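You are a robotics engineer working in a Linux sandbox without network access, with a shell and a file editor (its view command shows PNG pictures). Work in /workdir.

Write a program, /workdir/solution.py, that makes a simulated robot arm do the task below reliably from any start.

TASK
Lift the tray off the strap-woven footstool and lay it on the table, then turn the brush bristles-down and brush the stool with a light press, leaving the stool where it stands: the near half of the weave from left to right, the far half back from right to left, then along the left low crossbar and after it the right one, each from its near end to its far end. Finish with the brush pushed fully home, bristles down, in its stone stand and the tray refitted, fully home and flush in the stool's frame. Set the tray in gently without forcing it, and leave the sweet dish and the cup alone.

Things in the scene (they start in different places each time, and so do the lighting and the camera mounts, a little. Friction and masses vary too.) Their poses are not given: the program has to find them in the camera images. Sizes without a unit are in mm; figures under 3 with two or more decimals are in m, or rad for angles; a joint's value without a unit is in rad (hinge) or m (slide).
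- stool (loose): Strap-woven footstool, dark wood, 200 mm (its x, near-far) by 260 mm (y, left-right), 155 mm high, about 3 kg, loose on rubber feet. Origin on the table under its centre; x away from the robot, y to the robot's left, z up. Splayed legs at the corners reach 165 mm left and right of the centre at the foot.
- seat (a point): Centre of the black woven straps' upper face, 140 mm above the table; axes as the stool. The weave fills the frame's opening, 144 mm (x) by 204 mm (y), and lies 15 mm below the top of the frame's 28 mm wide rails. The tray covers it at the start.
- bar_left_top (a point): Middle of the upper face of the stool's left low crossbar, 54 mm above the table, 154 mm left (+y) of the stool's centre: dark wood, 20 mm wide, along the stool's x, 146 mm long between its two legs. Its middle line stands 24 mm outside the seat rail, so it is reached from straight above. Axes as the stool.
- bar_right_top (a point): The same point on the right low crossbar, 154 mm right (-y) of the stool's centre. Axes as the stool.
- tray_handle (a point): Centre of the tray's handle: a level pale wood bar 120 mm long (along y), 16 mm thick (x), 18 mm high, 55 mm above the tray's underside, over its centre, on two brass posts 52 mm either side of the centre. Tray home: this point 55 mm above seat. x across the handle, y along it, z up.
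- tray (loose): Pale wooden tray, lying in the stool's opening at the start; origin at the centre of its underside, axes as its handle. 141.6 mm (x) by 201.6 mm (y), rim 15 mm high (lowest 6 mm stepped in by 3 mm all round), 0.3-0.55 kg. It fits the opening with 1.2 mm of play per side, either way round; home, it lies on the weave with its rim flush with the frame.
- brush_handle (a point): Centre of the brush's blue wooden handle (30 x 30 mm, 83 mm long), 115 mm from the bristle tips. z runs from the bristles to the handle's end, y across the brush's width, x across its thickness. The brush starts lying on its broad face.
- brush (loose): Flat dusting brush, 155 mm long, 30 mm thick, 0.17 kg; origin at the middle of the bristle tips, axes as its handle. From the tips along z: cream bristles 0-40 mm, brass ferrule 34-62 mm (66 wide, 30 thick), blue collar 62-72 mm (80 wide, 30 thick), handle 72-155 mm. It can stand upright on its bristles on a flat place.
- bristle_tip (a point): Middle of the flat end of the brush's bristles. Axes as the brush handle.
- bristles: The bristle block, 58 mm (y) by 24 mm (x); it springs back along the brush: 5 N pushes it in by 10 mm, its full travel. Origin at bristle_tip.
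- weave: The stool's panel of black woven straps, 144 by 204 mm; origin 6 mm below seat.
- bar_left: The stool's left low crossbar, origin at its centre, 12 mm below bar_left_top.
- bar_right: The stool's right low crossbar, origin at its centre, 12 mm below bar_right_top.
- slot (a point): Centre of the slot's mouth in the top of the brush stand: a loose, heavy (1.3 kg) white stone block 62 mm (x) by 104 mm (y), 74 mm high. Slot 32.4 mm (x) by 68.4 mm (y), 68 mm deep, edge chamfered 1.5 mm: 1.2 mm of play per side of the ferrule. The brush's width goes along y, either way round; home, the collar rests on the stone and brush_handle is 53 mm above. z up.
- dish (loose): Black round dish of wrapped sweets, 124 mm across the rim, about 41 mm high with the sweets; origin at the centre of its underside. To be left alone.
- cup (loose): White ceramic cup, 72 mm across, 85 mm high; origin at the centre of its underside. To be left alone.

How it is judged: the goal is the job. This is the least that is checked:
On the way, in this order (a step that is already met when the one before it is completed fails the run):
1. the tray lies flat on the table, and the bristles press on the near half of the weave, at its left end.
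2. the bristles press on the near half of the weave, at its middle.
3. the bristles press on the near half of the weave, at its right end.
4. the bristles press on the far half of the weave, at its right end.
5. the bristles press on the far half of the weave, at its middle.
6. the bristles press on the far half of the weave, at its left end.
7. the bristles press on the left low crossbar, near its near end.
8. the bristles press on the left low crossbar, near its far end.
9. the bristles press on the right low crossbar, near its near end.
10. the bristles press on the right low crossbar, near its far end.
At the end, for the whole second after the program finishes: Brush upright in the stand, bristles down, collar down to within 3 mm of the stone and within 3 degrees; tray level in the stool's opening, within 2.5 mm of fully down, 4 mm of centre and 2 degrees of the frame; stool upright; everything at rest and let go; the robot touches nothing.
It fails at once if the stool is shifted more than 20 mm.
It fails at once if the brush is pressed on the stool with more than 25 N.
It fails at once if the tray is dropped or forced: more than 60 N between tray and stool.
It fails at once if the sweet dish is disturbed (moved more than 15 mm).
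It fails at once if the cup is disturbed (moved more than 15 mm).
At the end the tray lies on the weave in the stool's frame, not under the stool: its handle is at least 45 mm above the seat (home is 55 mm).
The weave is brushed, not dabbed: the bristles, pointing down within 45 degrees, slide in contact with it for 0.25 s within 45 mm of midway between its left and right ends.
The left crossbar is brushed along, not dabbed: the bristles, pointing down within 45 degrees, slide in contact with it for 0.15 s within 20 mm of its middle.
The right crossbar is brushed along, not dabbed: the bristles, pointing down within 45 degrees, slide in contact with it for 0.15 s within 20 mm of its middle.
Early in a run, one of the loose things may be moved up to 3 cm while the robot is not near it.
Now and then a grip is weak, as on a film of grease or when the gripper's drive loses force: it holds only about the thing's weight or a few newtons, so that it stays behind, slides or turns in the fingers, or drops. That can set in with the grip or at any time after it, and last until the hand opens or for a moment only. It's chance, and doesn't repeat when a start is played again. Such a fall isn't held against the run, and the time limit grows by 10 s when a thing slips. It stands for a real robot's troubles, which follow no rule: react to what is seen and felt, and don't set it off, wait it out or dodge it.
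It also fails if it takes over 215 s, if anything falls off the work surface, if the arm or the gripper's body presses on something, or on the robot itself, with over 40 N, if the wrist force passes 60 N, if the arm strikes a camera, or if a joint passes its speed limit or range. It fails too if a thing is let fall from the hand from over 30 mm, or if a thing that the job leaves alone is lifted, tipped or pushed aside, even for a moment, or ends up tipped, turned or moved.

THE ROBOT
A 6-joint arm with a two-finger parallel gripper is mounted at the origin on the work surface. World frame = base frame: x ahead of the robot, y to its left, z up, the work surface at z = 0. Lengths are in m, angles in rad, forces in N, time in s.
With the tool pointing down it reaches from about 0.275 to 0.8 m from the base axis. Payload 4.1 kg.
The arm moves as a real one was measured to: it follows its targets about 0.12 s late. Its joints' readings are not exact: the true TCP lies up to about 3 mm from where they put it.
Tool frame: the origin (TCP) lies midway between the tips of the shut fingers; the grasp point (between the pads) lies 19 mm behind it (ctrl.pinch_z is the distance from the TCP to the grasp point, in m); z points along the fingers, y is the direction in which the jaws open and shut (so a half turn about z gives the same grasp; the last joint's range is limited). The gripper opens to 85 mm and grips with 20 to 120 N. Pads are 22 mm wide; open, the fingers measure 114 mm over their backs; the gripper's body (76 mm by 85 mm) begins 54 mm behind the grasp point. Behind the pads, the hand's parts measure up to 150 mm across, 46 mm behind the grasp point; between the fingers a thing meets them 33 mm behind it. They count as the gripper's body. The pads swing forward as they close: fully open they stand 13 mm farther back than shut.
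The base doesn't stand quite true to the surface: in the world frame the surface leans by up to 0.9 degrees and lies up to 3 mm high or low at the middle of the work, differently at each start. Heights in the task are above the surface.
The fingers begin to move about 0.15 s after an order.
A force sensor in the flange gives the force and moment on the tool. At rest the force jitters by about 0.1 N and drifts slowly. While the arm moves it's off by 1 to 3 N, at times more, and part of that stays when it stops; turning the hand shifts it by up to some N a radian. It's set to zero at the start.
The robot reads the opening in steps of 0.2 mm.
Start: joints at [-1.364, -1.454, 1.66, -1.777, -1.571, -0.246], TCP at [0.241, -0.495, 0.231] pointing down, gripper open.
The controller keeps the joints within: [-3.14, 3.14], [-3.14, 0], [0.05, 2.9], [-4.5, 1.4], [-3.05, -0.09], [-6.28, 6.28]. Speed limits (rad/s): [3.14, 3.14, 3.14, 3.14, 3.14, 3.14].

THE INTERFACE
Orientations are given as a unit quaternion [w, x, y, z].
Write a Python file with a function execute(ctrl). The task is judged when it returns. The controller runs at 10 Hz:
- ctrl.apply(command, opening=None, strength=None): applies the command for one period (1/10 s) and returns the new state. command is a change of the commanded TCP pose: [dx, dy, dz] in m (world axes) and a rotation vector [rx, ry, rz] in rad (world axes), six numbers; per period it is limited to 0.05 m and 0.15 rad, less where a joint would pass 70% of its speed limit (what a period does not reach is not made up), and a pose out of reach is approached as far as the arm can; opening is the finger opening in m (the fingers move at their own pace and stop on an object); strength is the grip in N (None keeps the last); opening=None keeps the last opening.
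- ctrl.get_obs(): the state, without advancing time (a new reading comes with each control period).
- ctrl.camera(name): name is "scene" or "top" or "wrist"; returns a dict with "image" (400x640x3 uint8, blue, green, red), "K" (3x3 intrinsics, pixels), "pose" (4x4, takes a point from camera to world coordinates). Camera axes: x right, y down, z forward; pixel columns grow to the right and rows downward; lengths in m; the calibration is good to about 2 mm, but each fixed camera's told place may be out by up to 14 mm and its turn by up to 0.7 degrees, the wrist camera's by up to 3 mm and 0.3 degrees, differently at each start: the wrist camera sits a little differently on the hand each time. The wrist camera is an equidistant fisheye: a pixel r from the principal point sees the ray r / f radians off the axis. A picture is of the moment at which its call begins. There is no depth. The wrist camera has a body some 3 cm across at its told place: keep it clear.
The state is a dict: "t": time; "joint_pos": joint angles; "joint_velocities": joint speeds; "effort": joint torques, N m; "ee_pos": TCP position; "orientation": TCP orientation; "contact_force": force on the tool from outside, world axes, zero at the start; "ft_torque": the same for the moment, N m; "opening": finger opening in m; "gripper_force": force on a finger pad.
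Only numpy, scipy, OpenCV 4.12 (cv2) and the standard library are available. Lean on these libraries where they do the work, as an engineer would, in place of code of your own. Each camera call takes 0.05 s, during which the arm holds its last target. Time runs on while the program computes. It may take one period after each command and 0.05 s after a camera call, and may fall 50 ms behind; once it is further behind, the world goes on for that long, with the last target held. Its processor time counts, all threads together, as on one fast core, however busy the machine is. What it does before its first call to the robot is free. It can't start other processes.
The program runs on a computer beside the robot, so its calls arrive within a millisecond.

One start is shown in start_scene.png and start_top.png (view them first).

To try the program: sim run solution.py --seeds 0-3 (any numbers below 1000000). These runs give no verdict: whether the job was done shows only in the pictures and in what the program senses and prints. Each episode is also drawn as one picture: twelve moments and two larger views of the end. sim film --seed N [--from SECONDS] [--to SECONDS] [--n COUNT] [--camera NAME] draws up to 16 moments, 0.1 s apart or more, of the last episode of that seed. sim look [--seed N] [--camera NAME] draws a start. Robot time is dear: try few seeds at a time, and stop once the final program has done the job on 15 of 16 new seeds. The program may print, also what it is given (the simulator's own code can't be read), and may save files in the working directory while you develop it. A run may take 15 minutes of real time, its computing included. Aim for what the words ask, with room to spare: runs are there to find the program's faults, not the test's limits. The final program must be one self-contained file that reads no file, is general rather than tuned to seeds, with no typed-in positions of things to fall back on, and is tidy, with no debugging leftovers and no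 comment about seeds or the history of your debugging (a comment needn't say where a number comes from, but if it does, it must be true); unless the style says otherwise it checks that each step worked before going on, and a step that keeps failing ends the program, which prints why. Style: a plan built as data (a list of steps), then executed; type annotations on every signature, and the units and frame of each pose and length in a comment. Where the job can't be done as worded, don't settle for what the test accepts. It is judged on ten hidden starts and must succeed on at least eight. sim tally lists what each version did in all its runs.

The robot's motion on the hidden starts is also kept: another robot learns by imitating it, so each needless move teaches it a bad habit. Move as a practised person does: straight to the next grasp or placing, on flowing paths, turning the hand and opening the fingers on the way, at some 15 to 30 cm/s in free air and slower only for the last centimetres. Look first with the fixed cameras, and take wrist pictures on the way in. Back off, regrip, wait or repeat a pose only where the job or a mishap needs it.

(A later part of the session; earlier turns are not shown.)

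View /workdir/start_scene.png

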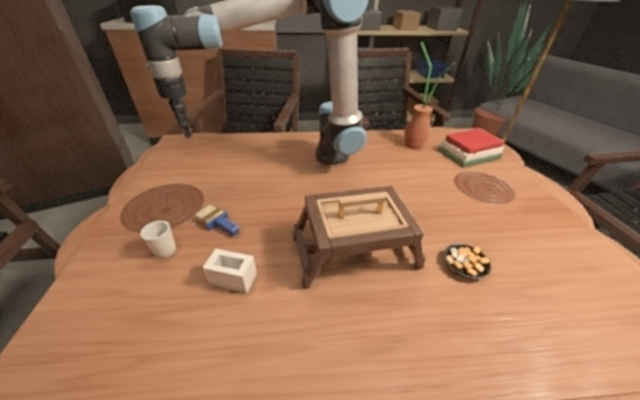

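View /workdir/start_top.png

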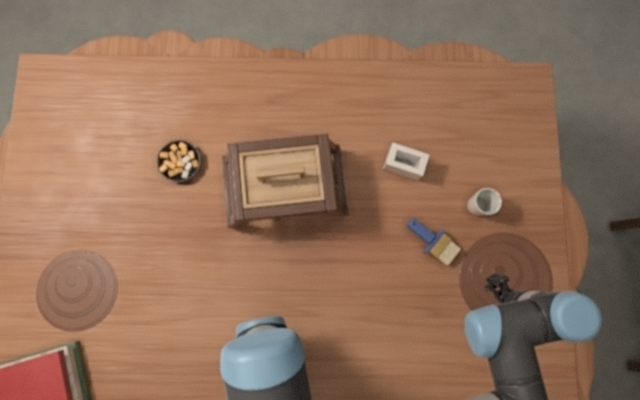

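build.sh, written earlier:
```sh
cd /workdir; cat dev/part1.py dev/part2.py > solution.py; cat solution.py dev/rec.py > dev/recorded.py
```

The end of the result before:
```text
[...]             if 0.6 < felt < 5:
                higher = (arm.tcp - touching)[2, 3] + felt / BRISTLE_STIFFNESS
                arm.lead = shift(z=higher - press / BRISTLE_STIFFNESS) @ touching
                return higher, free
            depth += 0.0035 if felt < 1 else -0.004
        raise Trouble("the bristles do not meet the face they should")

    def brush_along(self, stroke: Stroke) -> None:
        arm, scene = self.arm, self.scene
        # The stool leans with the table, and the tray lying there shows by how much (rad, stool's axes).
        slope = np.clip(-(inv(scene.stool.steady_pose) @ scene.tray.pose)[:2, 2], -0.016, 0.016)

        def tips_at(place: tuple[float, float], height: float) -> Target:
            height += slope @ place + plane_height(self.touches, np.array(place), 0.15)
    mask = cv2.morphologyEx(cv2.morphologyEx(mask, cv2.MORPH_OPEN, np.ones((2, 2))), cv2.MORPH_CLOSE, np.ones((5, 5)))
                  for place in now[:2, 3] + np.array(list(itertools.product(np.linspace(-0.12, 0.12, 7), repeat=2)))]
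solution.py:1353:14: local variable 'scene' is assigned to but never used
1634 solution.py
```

```bash
cd /workdir && python3 - <<'E'
import ast
src=open('solution.py').read();t=ast.parse(src)
for n in ast.walk(t):
    if isinstance(n,(ast.FunctionDef,ast.ClassDef)) and not ast.get_docstring(n): print(n.lineno,src.splitlines()[n.lineno-1].strip())
    if isinstance(n,ast.FunctionDef):
        if n.returns is None or any(a.annotation is None and a.arg!='self' for a in n.args.args+([n.args.vararg] if n.args.vararg else [])): print('UNANNOTATED',n.name)
names=[x.id for n in t.body if isinstance(n,(ast.Assign,ast.AnnAssign)) for tg in (n.targets if isinstance(n,ast.Assign) else [n.target]) for x in ast.walk(tg) if isinstance(x,ast.Name)]+[n.name for n in ast.walk(t) if isinstance(n,(ast.FunctionDef,ast.ClassDef))]
import re
print([n for n in names if len(re.findall(r'\b%s\b'%n,src))<2])
E
sed -n '/^    def brush_along/,$p' solution.py
```

```text
46 def inv(pose: Pose) -> Pose:
67 def norm(vector: Array) -> Any:
71 def unit(vector: Array) -> Array:
97 def corners(block: Array) -> Array:
163 def joined(*parts: Edges) -> Edges:
457 class Fit:
731 class Thing:
1578 class Step:
1585 def brushing(name: str, stroke: Stroke) -> Step:
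1626 def execute(ctrl: Any) -> None:
305 def eye(self) -> Array:
309 def pixels(self) -> Array:
381 def window_sums(image: Array) -> Array:
384 def correlation(spectrum: Array) -> Array:
464 def good(self) -> bool:
602 def __init__(self, ctrl: Any) -> None:
614 def tcp(self) -> Pose:
625 def time(self) -> float:
645 def wait(self, periods: int) -> None:
769 def __init__(self, arm: Arm) -> None:
786 def view(self, name: str) -> View:
819 def search_near(shape: Shape, view: View, pose: Pose, reach: float = 0.02) -> tuple[Pose, float]:
824 def find(self, shape: Shape, view: View, name: str) -> Pose:
996 def angle_between(a: Array, b: Array) -> float:
1004 def attitudes(shares: Array) -> Array:
1090 def __init__(self, ctrl: Any) -> None:
1127 def lose(self) -> None:
1201 def rise(self, height: float) -> None:
1282 def take_tray(self) -> None:
1318 def take_brush(self) -> None:
1435 def lay_tray(self) -> None:
1445 def tray_on_table(self) -> bool:
1480 def brush_along(self, stroke: Stroke) -> None:
1536 def stand_brush(self) -> None:
1548 def brush_in_stand(self) -> bool:
1552 def tray_home(self) -> Pose:
1566 def tray_in_stool(self) -> bool:
1607 def finished() -> bool:
1249 def short_by(distance: float) -> Target:
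1485 def tips_at(place: tuple[float, float], height: float) -> Target:
1537 def over_slot(height: float) -> Target:
['execute']
    def brush_along(self, stroke: Stroke) -> None:
        arm, scene = self.arm, self.scene
        # The stool leans with the table, and the tray lying there shows by how much (rad, stool's axes).
        slope = np.clip(-(inv(scene.stool.steady_pose) @ scene.tray.pose)[:2, 2], -0.016, 0.016)

        def tips_at(place: tuple[float, float], height: float) -> Target:
            height += slope @ place + plane_height(self.touches, np.array(place), 0.15)
            return lambda: scene.stool.steady_pose @ shift(*place, height) @ turn(z=-np.pi / 2)

        above = self.holding_at(tips_at(stroke.start, stroke.height + 0.018))
        move, spin = gap(arm.lead, above())
        if not (stroke.height == SEAT and norm(move) < 0.09 and norm(spin) < 0.05):
            self.travel(self.holding_at(tips_at(stroke.start, RAIL + ROOM)))
        higher, free = self.touch_down(tips_at(stroke.start, stroke.height), PRESS)
        higher += plane_height(self.touches, np.array(stroke.start), 0.15)
        self.touches = np.vstack([self.touches, (*stroke.start, higher)])

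        begin = len(arm.past)
        start, end = (tips_at(place, stroke.height)()[:3, 3] for place in (stroke.start, stroke.end))
        finish = shift(*end - start) @ arm.lead
        arm.glide(lambda: finish, stroke.speed)
        arm.wait(2)
        change = np.mean([wrench for _, wrench in arm.past[begin:]], axis=0) - free
        arm.glide(lambda: shift(z=stroke.lift - stroke.height) @ finish, 0.2)
        self.pressing = False
        if norm(contact_force(change, self.flange_to_tips())) < 0.8:
            raise Trouble("the bristles lost touch on the way")

    # ---- putting things home

    def insert(self, home: Target, socket: Socket) -> None:
        """Lower the held thing straight to its home pose, feeling for the middle if it catches."""
        arm, scene = self.arm, self.scene
        correction, self.committed, self.caught = np.eye(4), True, False
        for _ in range(3):
            seated = correction @ self.holding_at(home)()
            above = max((arm.lead - seated)[2, 3], 0.001)
            arm.lower([(shift(z=height) @ seated, speed) for height, speed in socket.legs if height < above], 6)
            short = (arm.tcp @ scene.grip - home())[2, 3]
            if short < 0.0045:
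                return
            if short > socket.mouth - 0.003:
                break
            clear = arm.lead = shift(z=0.002) @ arm.lead
            for axis, play in zip(home()[:3, :2].T, socket.play):
                arm.centre_by_wall(axis, play)
            correction = shift(*(arm.lead - clear)[:3, 3]) @ correction
        self.rise(socket.mouth + 0.02 - short)
        self.committed, self.caught = False, True
        raise Trouble(f"the {scene.held.name} catches on the way in")

    def brush_home(self) -> Pose:
        """The brush's pose in the stand, the way round that has the hand leaning towards the robot."""
        stand = nearest_way_round(self.scene.stand.steady_pose, turn(z=np.pi))
        return stand @ shift(z=STAND.height - STAND_SOCKET.mouth)

    def stand_brush(self) -> None:
        def over_slot(height: float) -> Target:
            return self.holding_at(lambda: shift(z=STAND_SOCKET.mouth + height) @ self.brush_home())

        self.approach(self.scene.stand, over_slot(0.05))
        self.arm.glide(over_slot(0.015), 0.09)
        self.picture, self.picture_time = self.scene.view('wrist'), self.arm.time  # the surest one: near and slow
        self.arm.glide(over_slot(0.003), SLOW)
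        self.watched, self.pressing = None, True
        self.insert(self.brush_home, STAND_SOCKET)
        self.let_go()

    def brush_in_stand(self) -> bool:
        pose, home = self.scene.brush.pose, self.brush_home()
        return bool(norm((pose @ shift(z=0.067) - home @ shift(z=0.067))[:3, 3]) < 0.009 and tilt(pose) < 0.15)

    def tray_home(self) -> Pose:
        return nearest_way_round(self.scene.stool.steady_pose @ self.seat, self.scene.tray.pose)

    def refit_tray(self) -> None:
        """Put the tray back the way it came out; if that has failed, go by a fresh look at the stool."""
        above = self.holding_at(lambda: shift(z=STOOL_SOCKET.mouth + ROOM) @ self.tray_home())
        if self.caught:
            self.approach(self.scene.stool, above)
        else:
            self.travel(above)
        self.watched = None
        self.insert(self.tray_home, STOOL_SOCKET)
        self.let_go()

    def tray_in_stool(self) -> bool:
        relative = inv(self.tray_home()) @ self.scene.tray.pose
        return bool(norm(relative[:2, 3]) < 0.008 and relative[2, 3] < 0.003 and abs(relative[0, 1]) < 0.04
                    and tilt(relative) < 0.035)


# ---------------------------------------------------------------- the plan

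ATTEMPTS = 7


@dataclass(frozen=True)
class Step:
    name: str
    thing: str                                   # what it needs in the hand
    act: Callable[[Robot], None]
    done: Callable[[Robot], bool] | None = None  # for a step that leaves the thing somewhere


def brushing(name: str, stroke: Stroke) -> Step:
    return Step(f"brush {name}", 'brush', lambda robot: robot.brush_along(stroke))


# The strokes stop 6 mm or more short of the rails and legs; on the crossbars they run 2 mm outside
# the middle line, for room beside the seat rail.
PLAN = [
    Step("lay the tray on the table", 'tray', Robot.lay_tray, Robot.tray_on_table),
    brushing("the near half of the weave", Stroke((-0.035, 0.082), (-0.035, -0.082), SEAT, SEAT + 0.022, 0.13)),
    brushing("the far half of the weave", Stroke((0.035, -0.082), (0.035, 0.082), SEAT, RAIL + ROOM, 0.13)),
    brushing("the left crossbar", Stroke((-0.038, 0.156), (0.038, 0.156), BAR, RAIL + ROOM, 0.09)),
    brushing("the right crossbar", Stroke((-0.038, -0.156), (0.038, -0.156), BAR, RAIL + ROOM, 0.09)),
    Step("put the brush in its stand", 'brush', Robot.stand_brush, Robot.brush_in_stand),
    Step("refit the tray", 'tray', Robot.refit_tray, Robot.tray_in_stool),
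]


def perform(robot: Robot, step: Step) -> None:
    """Carry out one step, recovering from mishaps; raises Trouble if it keeps failing."""
    scene = robot.scene
    thing = getattr(scene, step.thing)

    def finished() -> bool:
        if thing.lost:
            robot.find_again(thing)
        return step.done is not None and scene.held is not thing and step.done(robot)

    for _ in range(ATTEMPTS):
        try:
            if finished():
                return
            robot.hold(thing)
            step.act(robot)
            if step.done is None or finished():
                return
            raise Trouble(f"the {thing.name} is not where it should be")
        except Trouble as trouble:
            print(f"{robot.arm.time:.1f} s, {step.name}: {trouble}")
    raise Trouble(f"could not {step.name} in {ATTEMPTS} attempts")


def execute(ctrl: Any) -> None:
    try:
        robot = Robot(ctrl)
        for step in PLAN:
            perform(robot, step)
        robot.arm.wait(SMOOTHING)
        print(f"Done in {robot.arm.time:.1f} s.")
    except Trouble as trouble:
        print(f"Stopped: {trouble}.")
```

```bash
cd /workdir && PYTHONPATH=dev python3 - <<'E'
from ed import F
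def doc(f,sig,text):
    i=f.s.index(sig);assert f.s.count(sig)==1,sig
    ind=i-f.s.rfind('\n',0,i)-1;j=f.s.index('\n',i)
    f.s=f.s[:j+1]+' '*(ind+4)+'"""'+text+'"""\n'+f.s[j+1:]
f=F('dev/part1.py')
doc(f,"def inv(pose","The transform the other way: from the pose's parent frame to its own.")
doc(f,"def corners(block","The eight corners (m) of a box, in the box's frame.")
doc(f,"def eye(self)","The camera's place (m, world).")
doc(f,"class Fit:","The outcome of laying a shape's edges on a picture.")
f.rep("    pose: Pose\n    seen: int","    pose: Pose      # world\n    seen: int")
f.rep("""    intrinsics: Array
    pose: Pose
""","""    intrinsics: Array  # pixels
    pose: Pose         # of the camera, world
""")
f.rep("# boxes in the way, the hand's first","# boxes in the way and their\n    #                                                                   world poses, the hand's first")
f.rep("    screens: list[tuple[Array, Pose]] = field(default_factory=list)  # boxes in the way and their\n    #                                                                   world poses, the hand's first","    # Boxes (m) in the way, with their world poses; the hand's come first.\n    screens: list[tuple[Array, Pose]] = field(default_factory=list)")
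f.rep("""    mask = cv2.morphologyEx(cv2.morphologyEx(mask, cv2.MORPH_OPEN, np.ones((2, 2))), cv2.MORPH_CLOSE, np.ones((5, 5)))
""","""    mask = cv2.morphologyEx(mask, cv2.MORPH_OPEN, np.ones((2, 2)))
    mask = cv2.morphologyEx(mask, cv2.MORPH_CLOSE, np.ones((5, 5)))
""")
f.rep("TOP, BROAD = ((2, 1),), ((0, 0), (0, 1))\nSEAT, RAIL, BAR = 0.14, 0.155, 0.054  # heights of the weave, the frame and the crossbars",
"# Arguments of box, disc and edges below are in mm, in each thing's own frame.\nTOP, BROAD = ((2, 1),), ((0, 0), (0, 1))  # faces to mark: the upper one, and both across x\nSEAT, RAIL, BAR = 0.14, 0.155, 0.054      # tops of the weave, the frame and the crossbars, m above the table")
f.rep("    eye: Array\n    rays: Array ","    eye: Array     # the camera's place (m, world)\n    rays: Array ")
f.rep('''    """For edge points of a thing at pose: pixels across the edge per m that they move (n, 3, thing's
    axes), and the offset (pixels) and contrast of the picture's edge."""''','''    """What one picture says about edge points (m, thing's frame) of a thing at a world pose.

    Returns the pixels that each moves across its edge per m along the thing's axes (n, 3),
    and the offset (pixels) and contrast of the picture's edge there.
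    """''')
f.save()
f=F('dev/part2.py')
f.rep("PERIOD = 0.1\n","PERIOD = 0.1                                        # s\n")
f.rep("FLANGE, WRIST = 0.173, 0.273                        # distances behind the TCP","PINCH, FLANGE, WRIST = 0.0187, 0.173, 0.273         # grasp point, sensor and wrist: m behind the TCP")
f.between("PINCH = 0.0187    ","\n\ndef brush_grasp",'''BRUSH_LENGTH, GRIP_HEIGHT = 0.155, 0.128  # m from the bristle tips, along the brush
TRAY_GRIP, BRUSH_GRIP = 50.0, 60.0        # N
BRISTLE_STIFFNESS = 500.0                 # N/m
PRESS = 2.7                               # on the bristles while brushing, N
SLIP = 0.006                              # movement in the fingers that counts as a slip, m
LEANS = np.radians([45, 50, 55])          # of the hand from the brush's axis, good for brushing, best first
TRAY_GRASP = shift(z=0.033) @ turn(z=-np.pi / 2) @ turn(x=np.pi)  # TCP in the tray's frame, m
''')
f.rep("ROOM = 0.03  # kept from other things on the way","ROOM = 0.03  # kept from other things on the way, m")
f.rep("self.commanded = self.lead = self.tcp\n","self.commanded = self.lead = self.tcp  # TCP poses, world\n")
f.rep("self.opening: float = self.state['opening']\n        self.strength: float | None = None\n","self.opening: float = self.state['opening']  # ordered, m\n        self.strength: float | None = None           # ordered, N\n")
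doc(f,"def tcp(self)","The TCP's world pose as the joints read it.")
doc(f,"class Thing:","One of the things in the scene, as last seen.")
f.rep("    pose: Pose\n    sighted","    pose: Pose                # world\n    sighted")
f.rep("""        self.mount_error = np.eye(4)  # of the wrist camera, tool frame
        self.mount = np.eye(4)        # the wrist camera's pose in the tool frame
        self.top_error = np.zeros(3)  # of the top camera's place, world
        self.stool_from_top: Pose | None = None  # where the top camera last had the bare stool
        self.held: Thing | None = None
        self.grip = np.eye(4)         # pose of the held thing in the tool frame
""","""        self.mount_error = np.eye(4)             # of the wrist camera's told pose, tool frame
        self.mount = np.eye(4)                   # the wrist camera's pose in the tool frame
        self.top_error = np.zeros(3)             # of the top camera's told place, m, world
        self.stool_from_top: Pose | None = None  # world pose at which that camera last had the bare stool
        self.held: Thing | None = None
        self.grip = np.eye(4)                    # pose of the held thing in the tool frame
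""")
doc(f,"def view(self, name","Take a picture with the 'top' or the 'wrist' camera, whose told pose is corrected.")
doc(f,"def search_near(","The best match within reach (m) of a world pose, and its score.")
doc(f,"def find(self, shape","The world pose of a thing at rest anywhere in the top picture.")
doc(f,"def lose(self)","Stop dead, so as not to follow the fallen thing down, and open the fingers.")
doc(f,"def rise(self","Go straight up by height (m).")
doc(f,"def take_tray(self)","Grip the tray by its handle and lift it clear.")
doc(f,"def take_brush(self)","Pick the brush up in a grip that is good for brushing, by way of another if it is crowded in.")
doc(f,"def lay_tray(self)","Set the tray down on a free spot, by feel.")
doc(f,"def tray_on_table(self)","Whether the tray lies flat on the table, 2 cm or more from the other things.")
doc(f,"def brush_along(self","Touch down at the stroke's start, sweep to its end at a light press, and lift off.")
doc(f,"def stand_brush(self)","Put the brush home in its stand and let go.")
doc(f,"def brush_in_stand(self)","Whether the brush is seen upright, with its collar on the stone.")
doc(f,"def tray_home(self)","The tray's world pose in the stool.")
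doc(f,"def tray_in_stool(self)","Whether the tray is seen level, square and down in the stool's frame.")
doc(f,"def short_by(distance","The TCP's world pose a distance (m) before the grasp.")
doc(f,"def tips_at(place","The brush's world pose with its tips at a place and height (m, stool's frame).")
doc(f,"def over_slot(height","The TCP's world pose with the tips a height (m) above the slot's mouth.")
doc(f,"class Step:","One entry of the plan.")
doc(f,"def execute(ctrl","Do the job, or print why it could not be done.")
f.rep("""        self.taken_from = np.eye(4)          # the held thing's pose when it was gripped""","""        self.taken_from = np.eye(4)          # the held thing's world pose when it was gripped""")
f.rep("# of the held thing between the pads","# of the held thing between the pads, m")
f.rep("# stool (x, y), and how much higher it felt than it looked","# stool (x, y), and how much higher it felt than it looked, m")
f.rep("""        scene, arm = self.scene, self.arm
        self.committed, self.watched = True, None""","""        scene, arm = self.scene, self.arm
        self.committed, self.watched = True, None""")
f.rep("""        arm, scene = self.arm, self.scene
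        self.rise(max(RAIL + BRUSH_LENGTH""","""        arm = self.arm
        self.rise(max(RAIL + BRUSH_LENGTH""")
f.rep("""        spots += [np.append(place, scene.table_height(place))
                  for place in now[:2, 3] + np.array(list(itertools.product(np.linspace(-0.12, 0.12, 7), repeat=2)))]
""","""        around = np.array(list(itertools.product(np.linspace(-0.12, 0.12, 7), repeat=2)))
        spots += [np.append(place, scene.table_height(place)) for place in now[:2, 3] + around]
""")
f.rep("""        if not (stroke.height == SEAT and norm(move) < 0.09 and norm(spin) < 0.05):
""","""        within_frame = stroke.height == SEAT and norm(move) < 0.09 and abs(move[2]) < 0.03 and norm(spin) < 0.05
        if not within_frame:
""")
f.rep("[(0.065, 0.1), (0.03, 0.045),","[(0.03, 0.045),")
f.rep("""        self.picture, self.picture_time = self.scene.view('wrist'), self.arm.time  # the surest one: near and slow
""","""        # A picture taken this near, with the hand slowing down, places the slot best.
        self.picture, self.picture_time = self.scene.view('wrist'), self.arm.time
""")
f.rep("# The strokes stop 6 mm or more short","# Strokes are in m, in the stool's frame. They stop 6 mm or more short")
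f.rep(""" of the rails and legs; on the crossbars they run 2 mm outside
# the middle line, for""",""" of the rails and legs; on the
# crossbars they run 2 mm outside the middle line, for""")
f.save()
E
sh dev/build.sh; python3 -m pyflakes solution.py; awk 'length>115' solution.py; grep -n -i "seed\|debug\|open(" solution.py; python3 dev/t5.py | wc -l; md5sum solution.py; sim run solution.py --seeds 100-103 2>&1
```

```text
16
852d9b550df8d5f4daf2547890daa10b  solution.py
seed 100: ran (50.93 s, 0.12 s of it while the program computed)
  peaks (forces smoothed over 0.04 s; joint_speed as a share of its limit): {'wrist_N': 21.86, 'joint_speed': 0.56}
  printed:
    12.7 s, brush the near half of the weave: the grip on the brush has gone weak
    Done in 49.6 s.
seed 101: ran (45.4 s)
  peaks (forces smoothed over 0.04 s; joint_speed as a share of its limit): {'wrist_N': 7.07, 'joint_speed': 0.24}
  printed:
    11.0 s, lay the tray on the table: the tray does not meet the table
    16.5 s, lay the tray on the table: the tray does not meet the table
    22.0 s, lay the tray on the table: the tray does not meet the table
    27.6 s, lay the tray on the table: the tray does not meet the table
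    33.0 s, lay the tray on the table: the tray does not meet the table
    38.5 s, lay the tray on the table: the tray does not meet the table
    44.0 s, lay the tray on the table: the tray does not meet the table
    Stopped: could not lay the tray on the table in 7 attempts.
seed 102: ran (48.25 s)
  peaks (forces smoothed over 0.04 s; joint_speed as a share of its limit): {'wrist_N': 17.53, 'joint_speed': 0.52}
  printed:
    Done in 47.0 s.
seed 103: ran (48.25 s)
  peaks (forces smoothed over 0.04 s; joint_speed as a share of its limit): {'wrist_N': 16.86, 'joint_speed': 0.43}
  printed:
    Done in 47.0 s.
seed 100 drawn, picture: /workdir/pics/film_44_100.png
seed 101 drawn, picture: /workdir/pics/film_44_101.png
seed 102 drawn, picture: /workdir/pics/film_44_102.png
seed 103 drawn, picture: /workdir/pics/film_44_103.png
4 run
```

View /workdir/pics/film_44_101.png

```bash
cd /workdir && for n in 4 5 6 8 10 11 15 16 17 18 19; do python3 - <<E
import sys;sys.path.insert(0,'dev')
from tools import *
r=load($n);e=[e for e in r['ev'] if e[2]=='<' and e[3]=='lower' and e[4]=='True'][0]
o=[x for x in r['obs'] if e[0]-.9<x['t']<e[0]+.25];c=r['pics'][e[1]]
print($n,'stool z %.1f brush z %.1f'%(c['poses']['stool'][2,3]*1e3,c['poses']['brush'][2,3]*1e3-15),'touch %.1f'%(o[-3]['ee_pos'][2]*1e3-33),np.array([x['contact_force'][2] for x in o]))
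E
done
```

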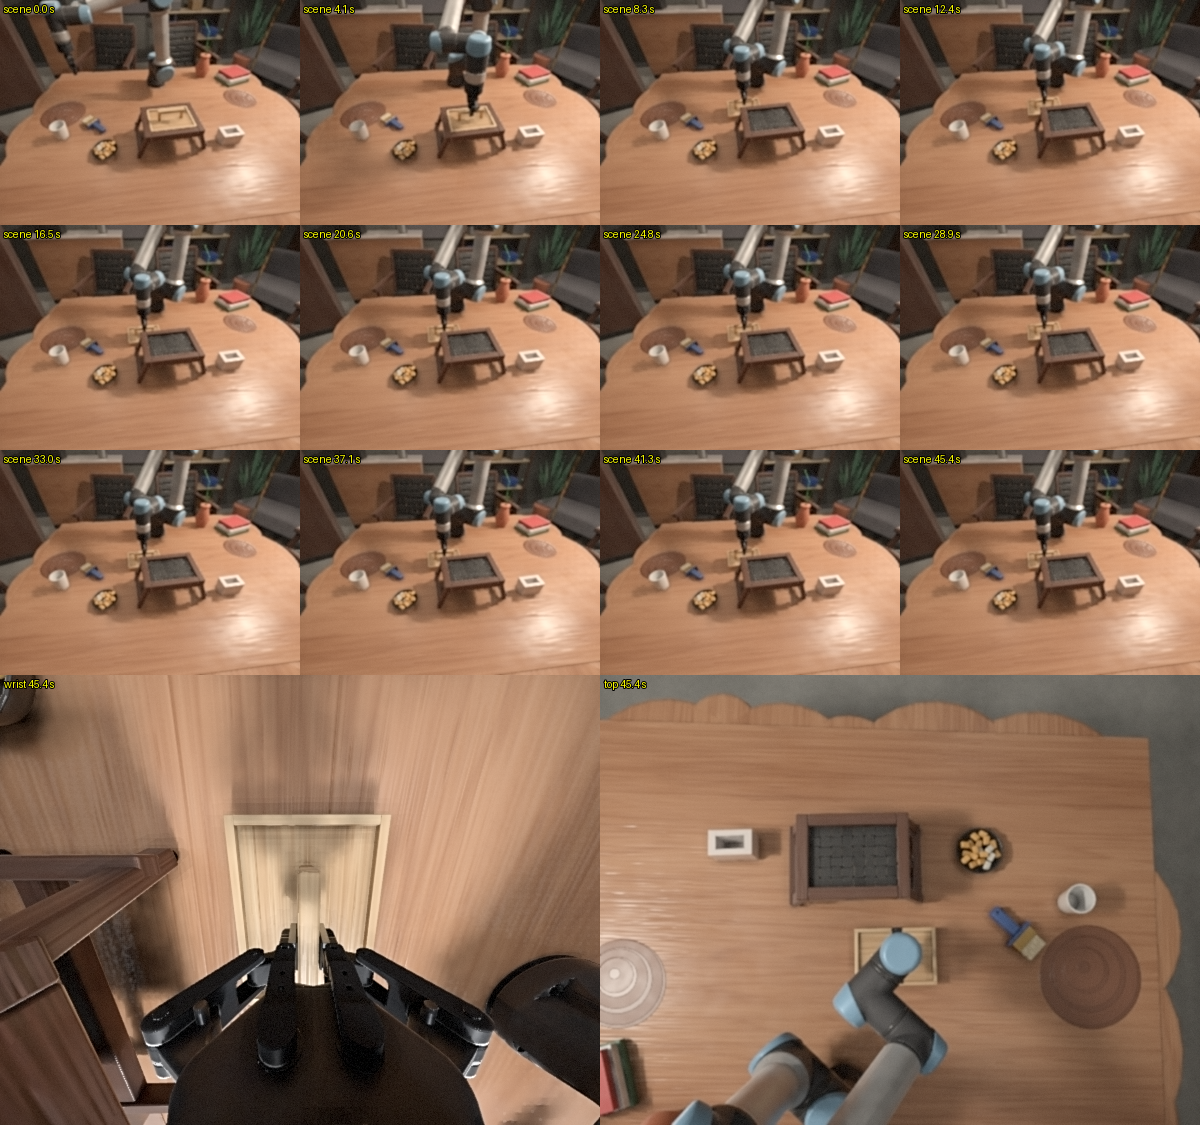

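```text
4 stool z -0.2 brush z 0.5 touch 3.6 [-4.  -4.5 -3.8 -3.9 -3.7 -4.1 -4.2 -4.4 -0.1  1.5]
5 stool z -3.8 brush z -3.7 touch -6.5 [-4.8 -5.4 -5.2 -5.  -5.5 -5.4 -4.2 -1.6 -0.5 -0.6]
6 stool z -0.1 brush z 0.6 touch 3.0 [-3.5 -4.2 -4.  -3.4 -3.7 -4.  -3.8 -2.3 12.7 11.4  0.6]
8 stool z -1.7 brush z -3.0 touch -1.5 [-4.8 -5.  -5.  -4.6 -4.7 -4.8 -3.6 12.9  9.8]
10 stool z -4.0 brush z -1.0 touch -0.4 [-5.5 -5.9 -6.  -5.7 -5.5 -5.6 -4.8 -2.5 14.  11.4 -0.4]
11 stool z -2.8 brush z -0.7 touch -0.9 [-3.6 -3.9 -4.1 -3.8 -4.4 -4.  -3.7 -3.5 11.6 11.1 -0.2]
15 stool z -1.6 brush z -0.1 touch -1.7 [-3.7 -3.4 -3.1 -3.1 -3.3 -2.2 -0.7 15.1 12.8  0.1]
16 stool z 1.4 brush z -2.6 touch 0.6 [-3.7 -3.7 -4.  -4.  -3.7 -4.2 -4.8 -3.5 14.8 13.8  0.3]
17 stool z -1.7 brush z -2.2 touch 0.9 [-4.6 -4.7 -4.5 -4.9 -4.9 -4.5 -4.7 -2.9 15.6 13.2  0.5]
18 stool z -0.9 brush z 1.5 touch -2.5 [-5.1 -5.3 -5.3 -4.8 -4.9 -4.3 -4.3 -1.2  0.2  0.9]
19 stool z -4.2 brush z -3.9 touch -3.4 [-3.7 -4.4 -4.2 -3.6 -3.8 -3.8 -2.9 12.9 10. ]
```

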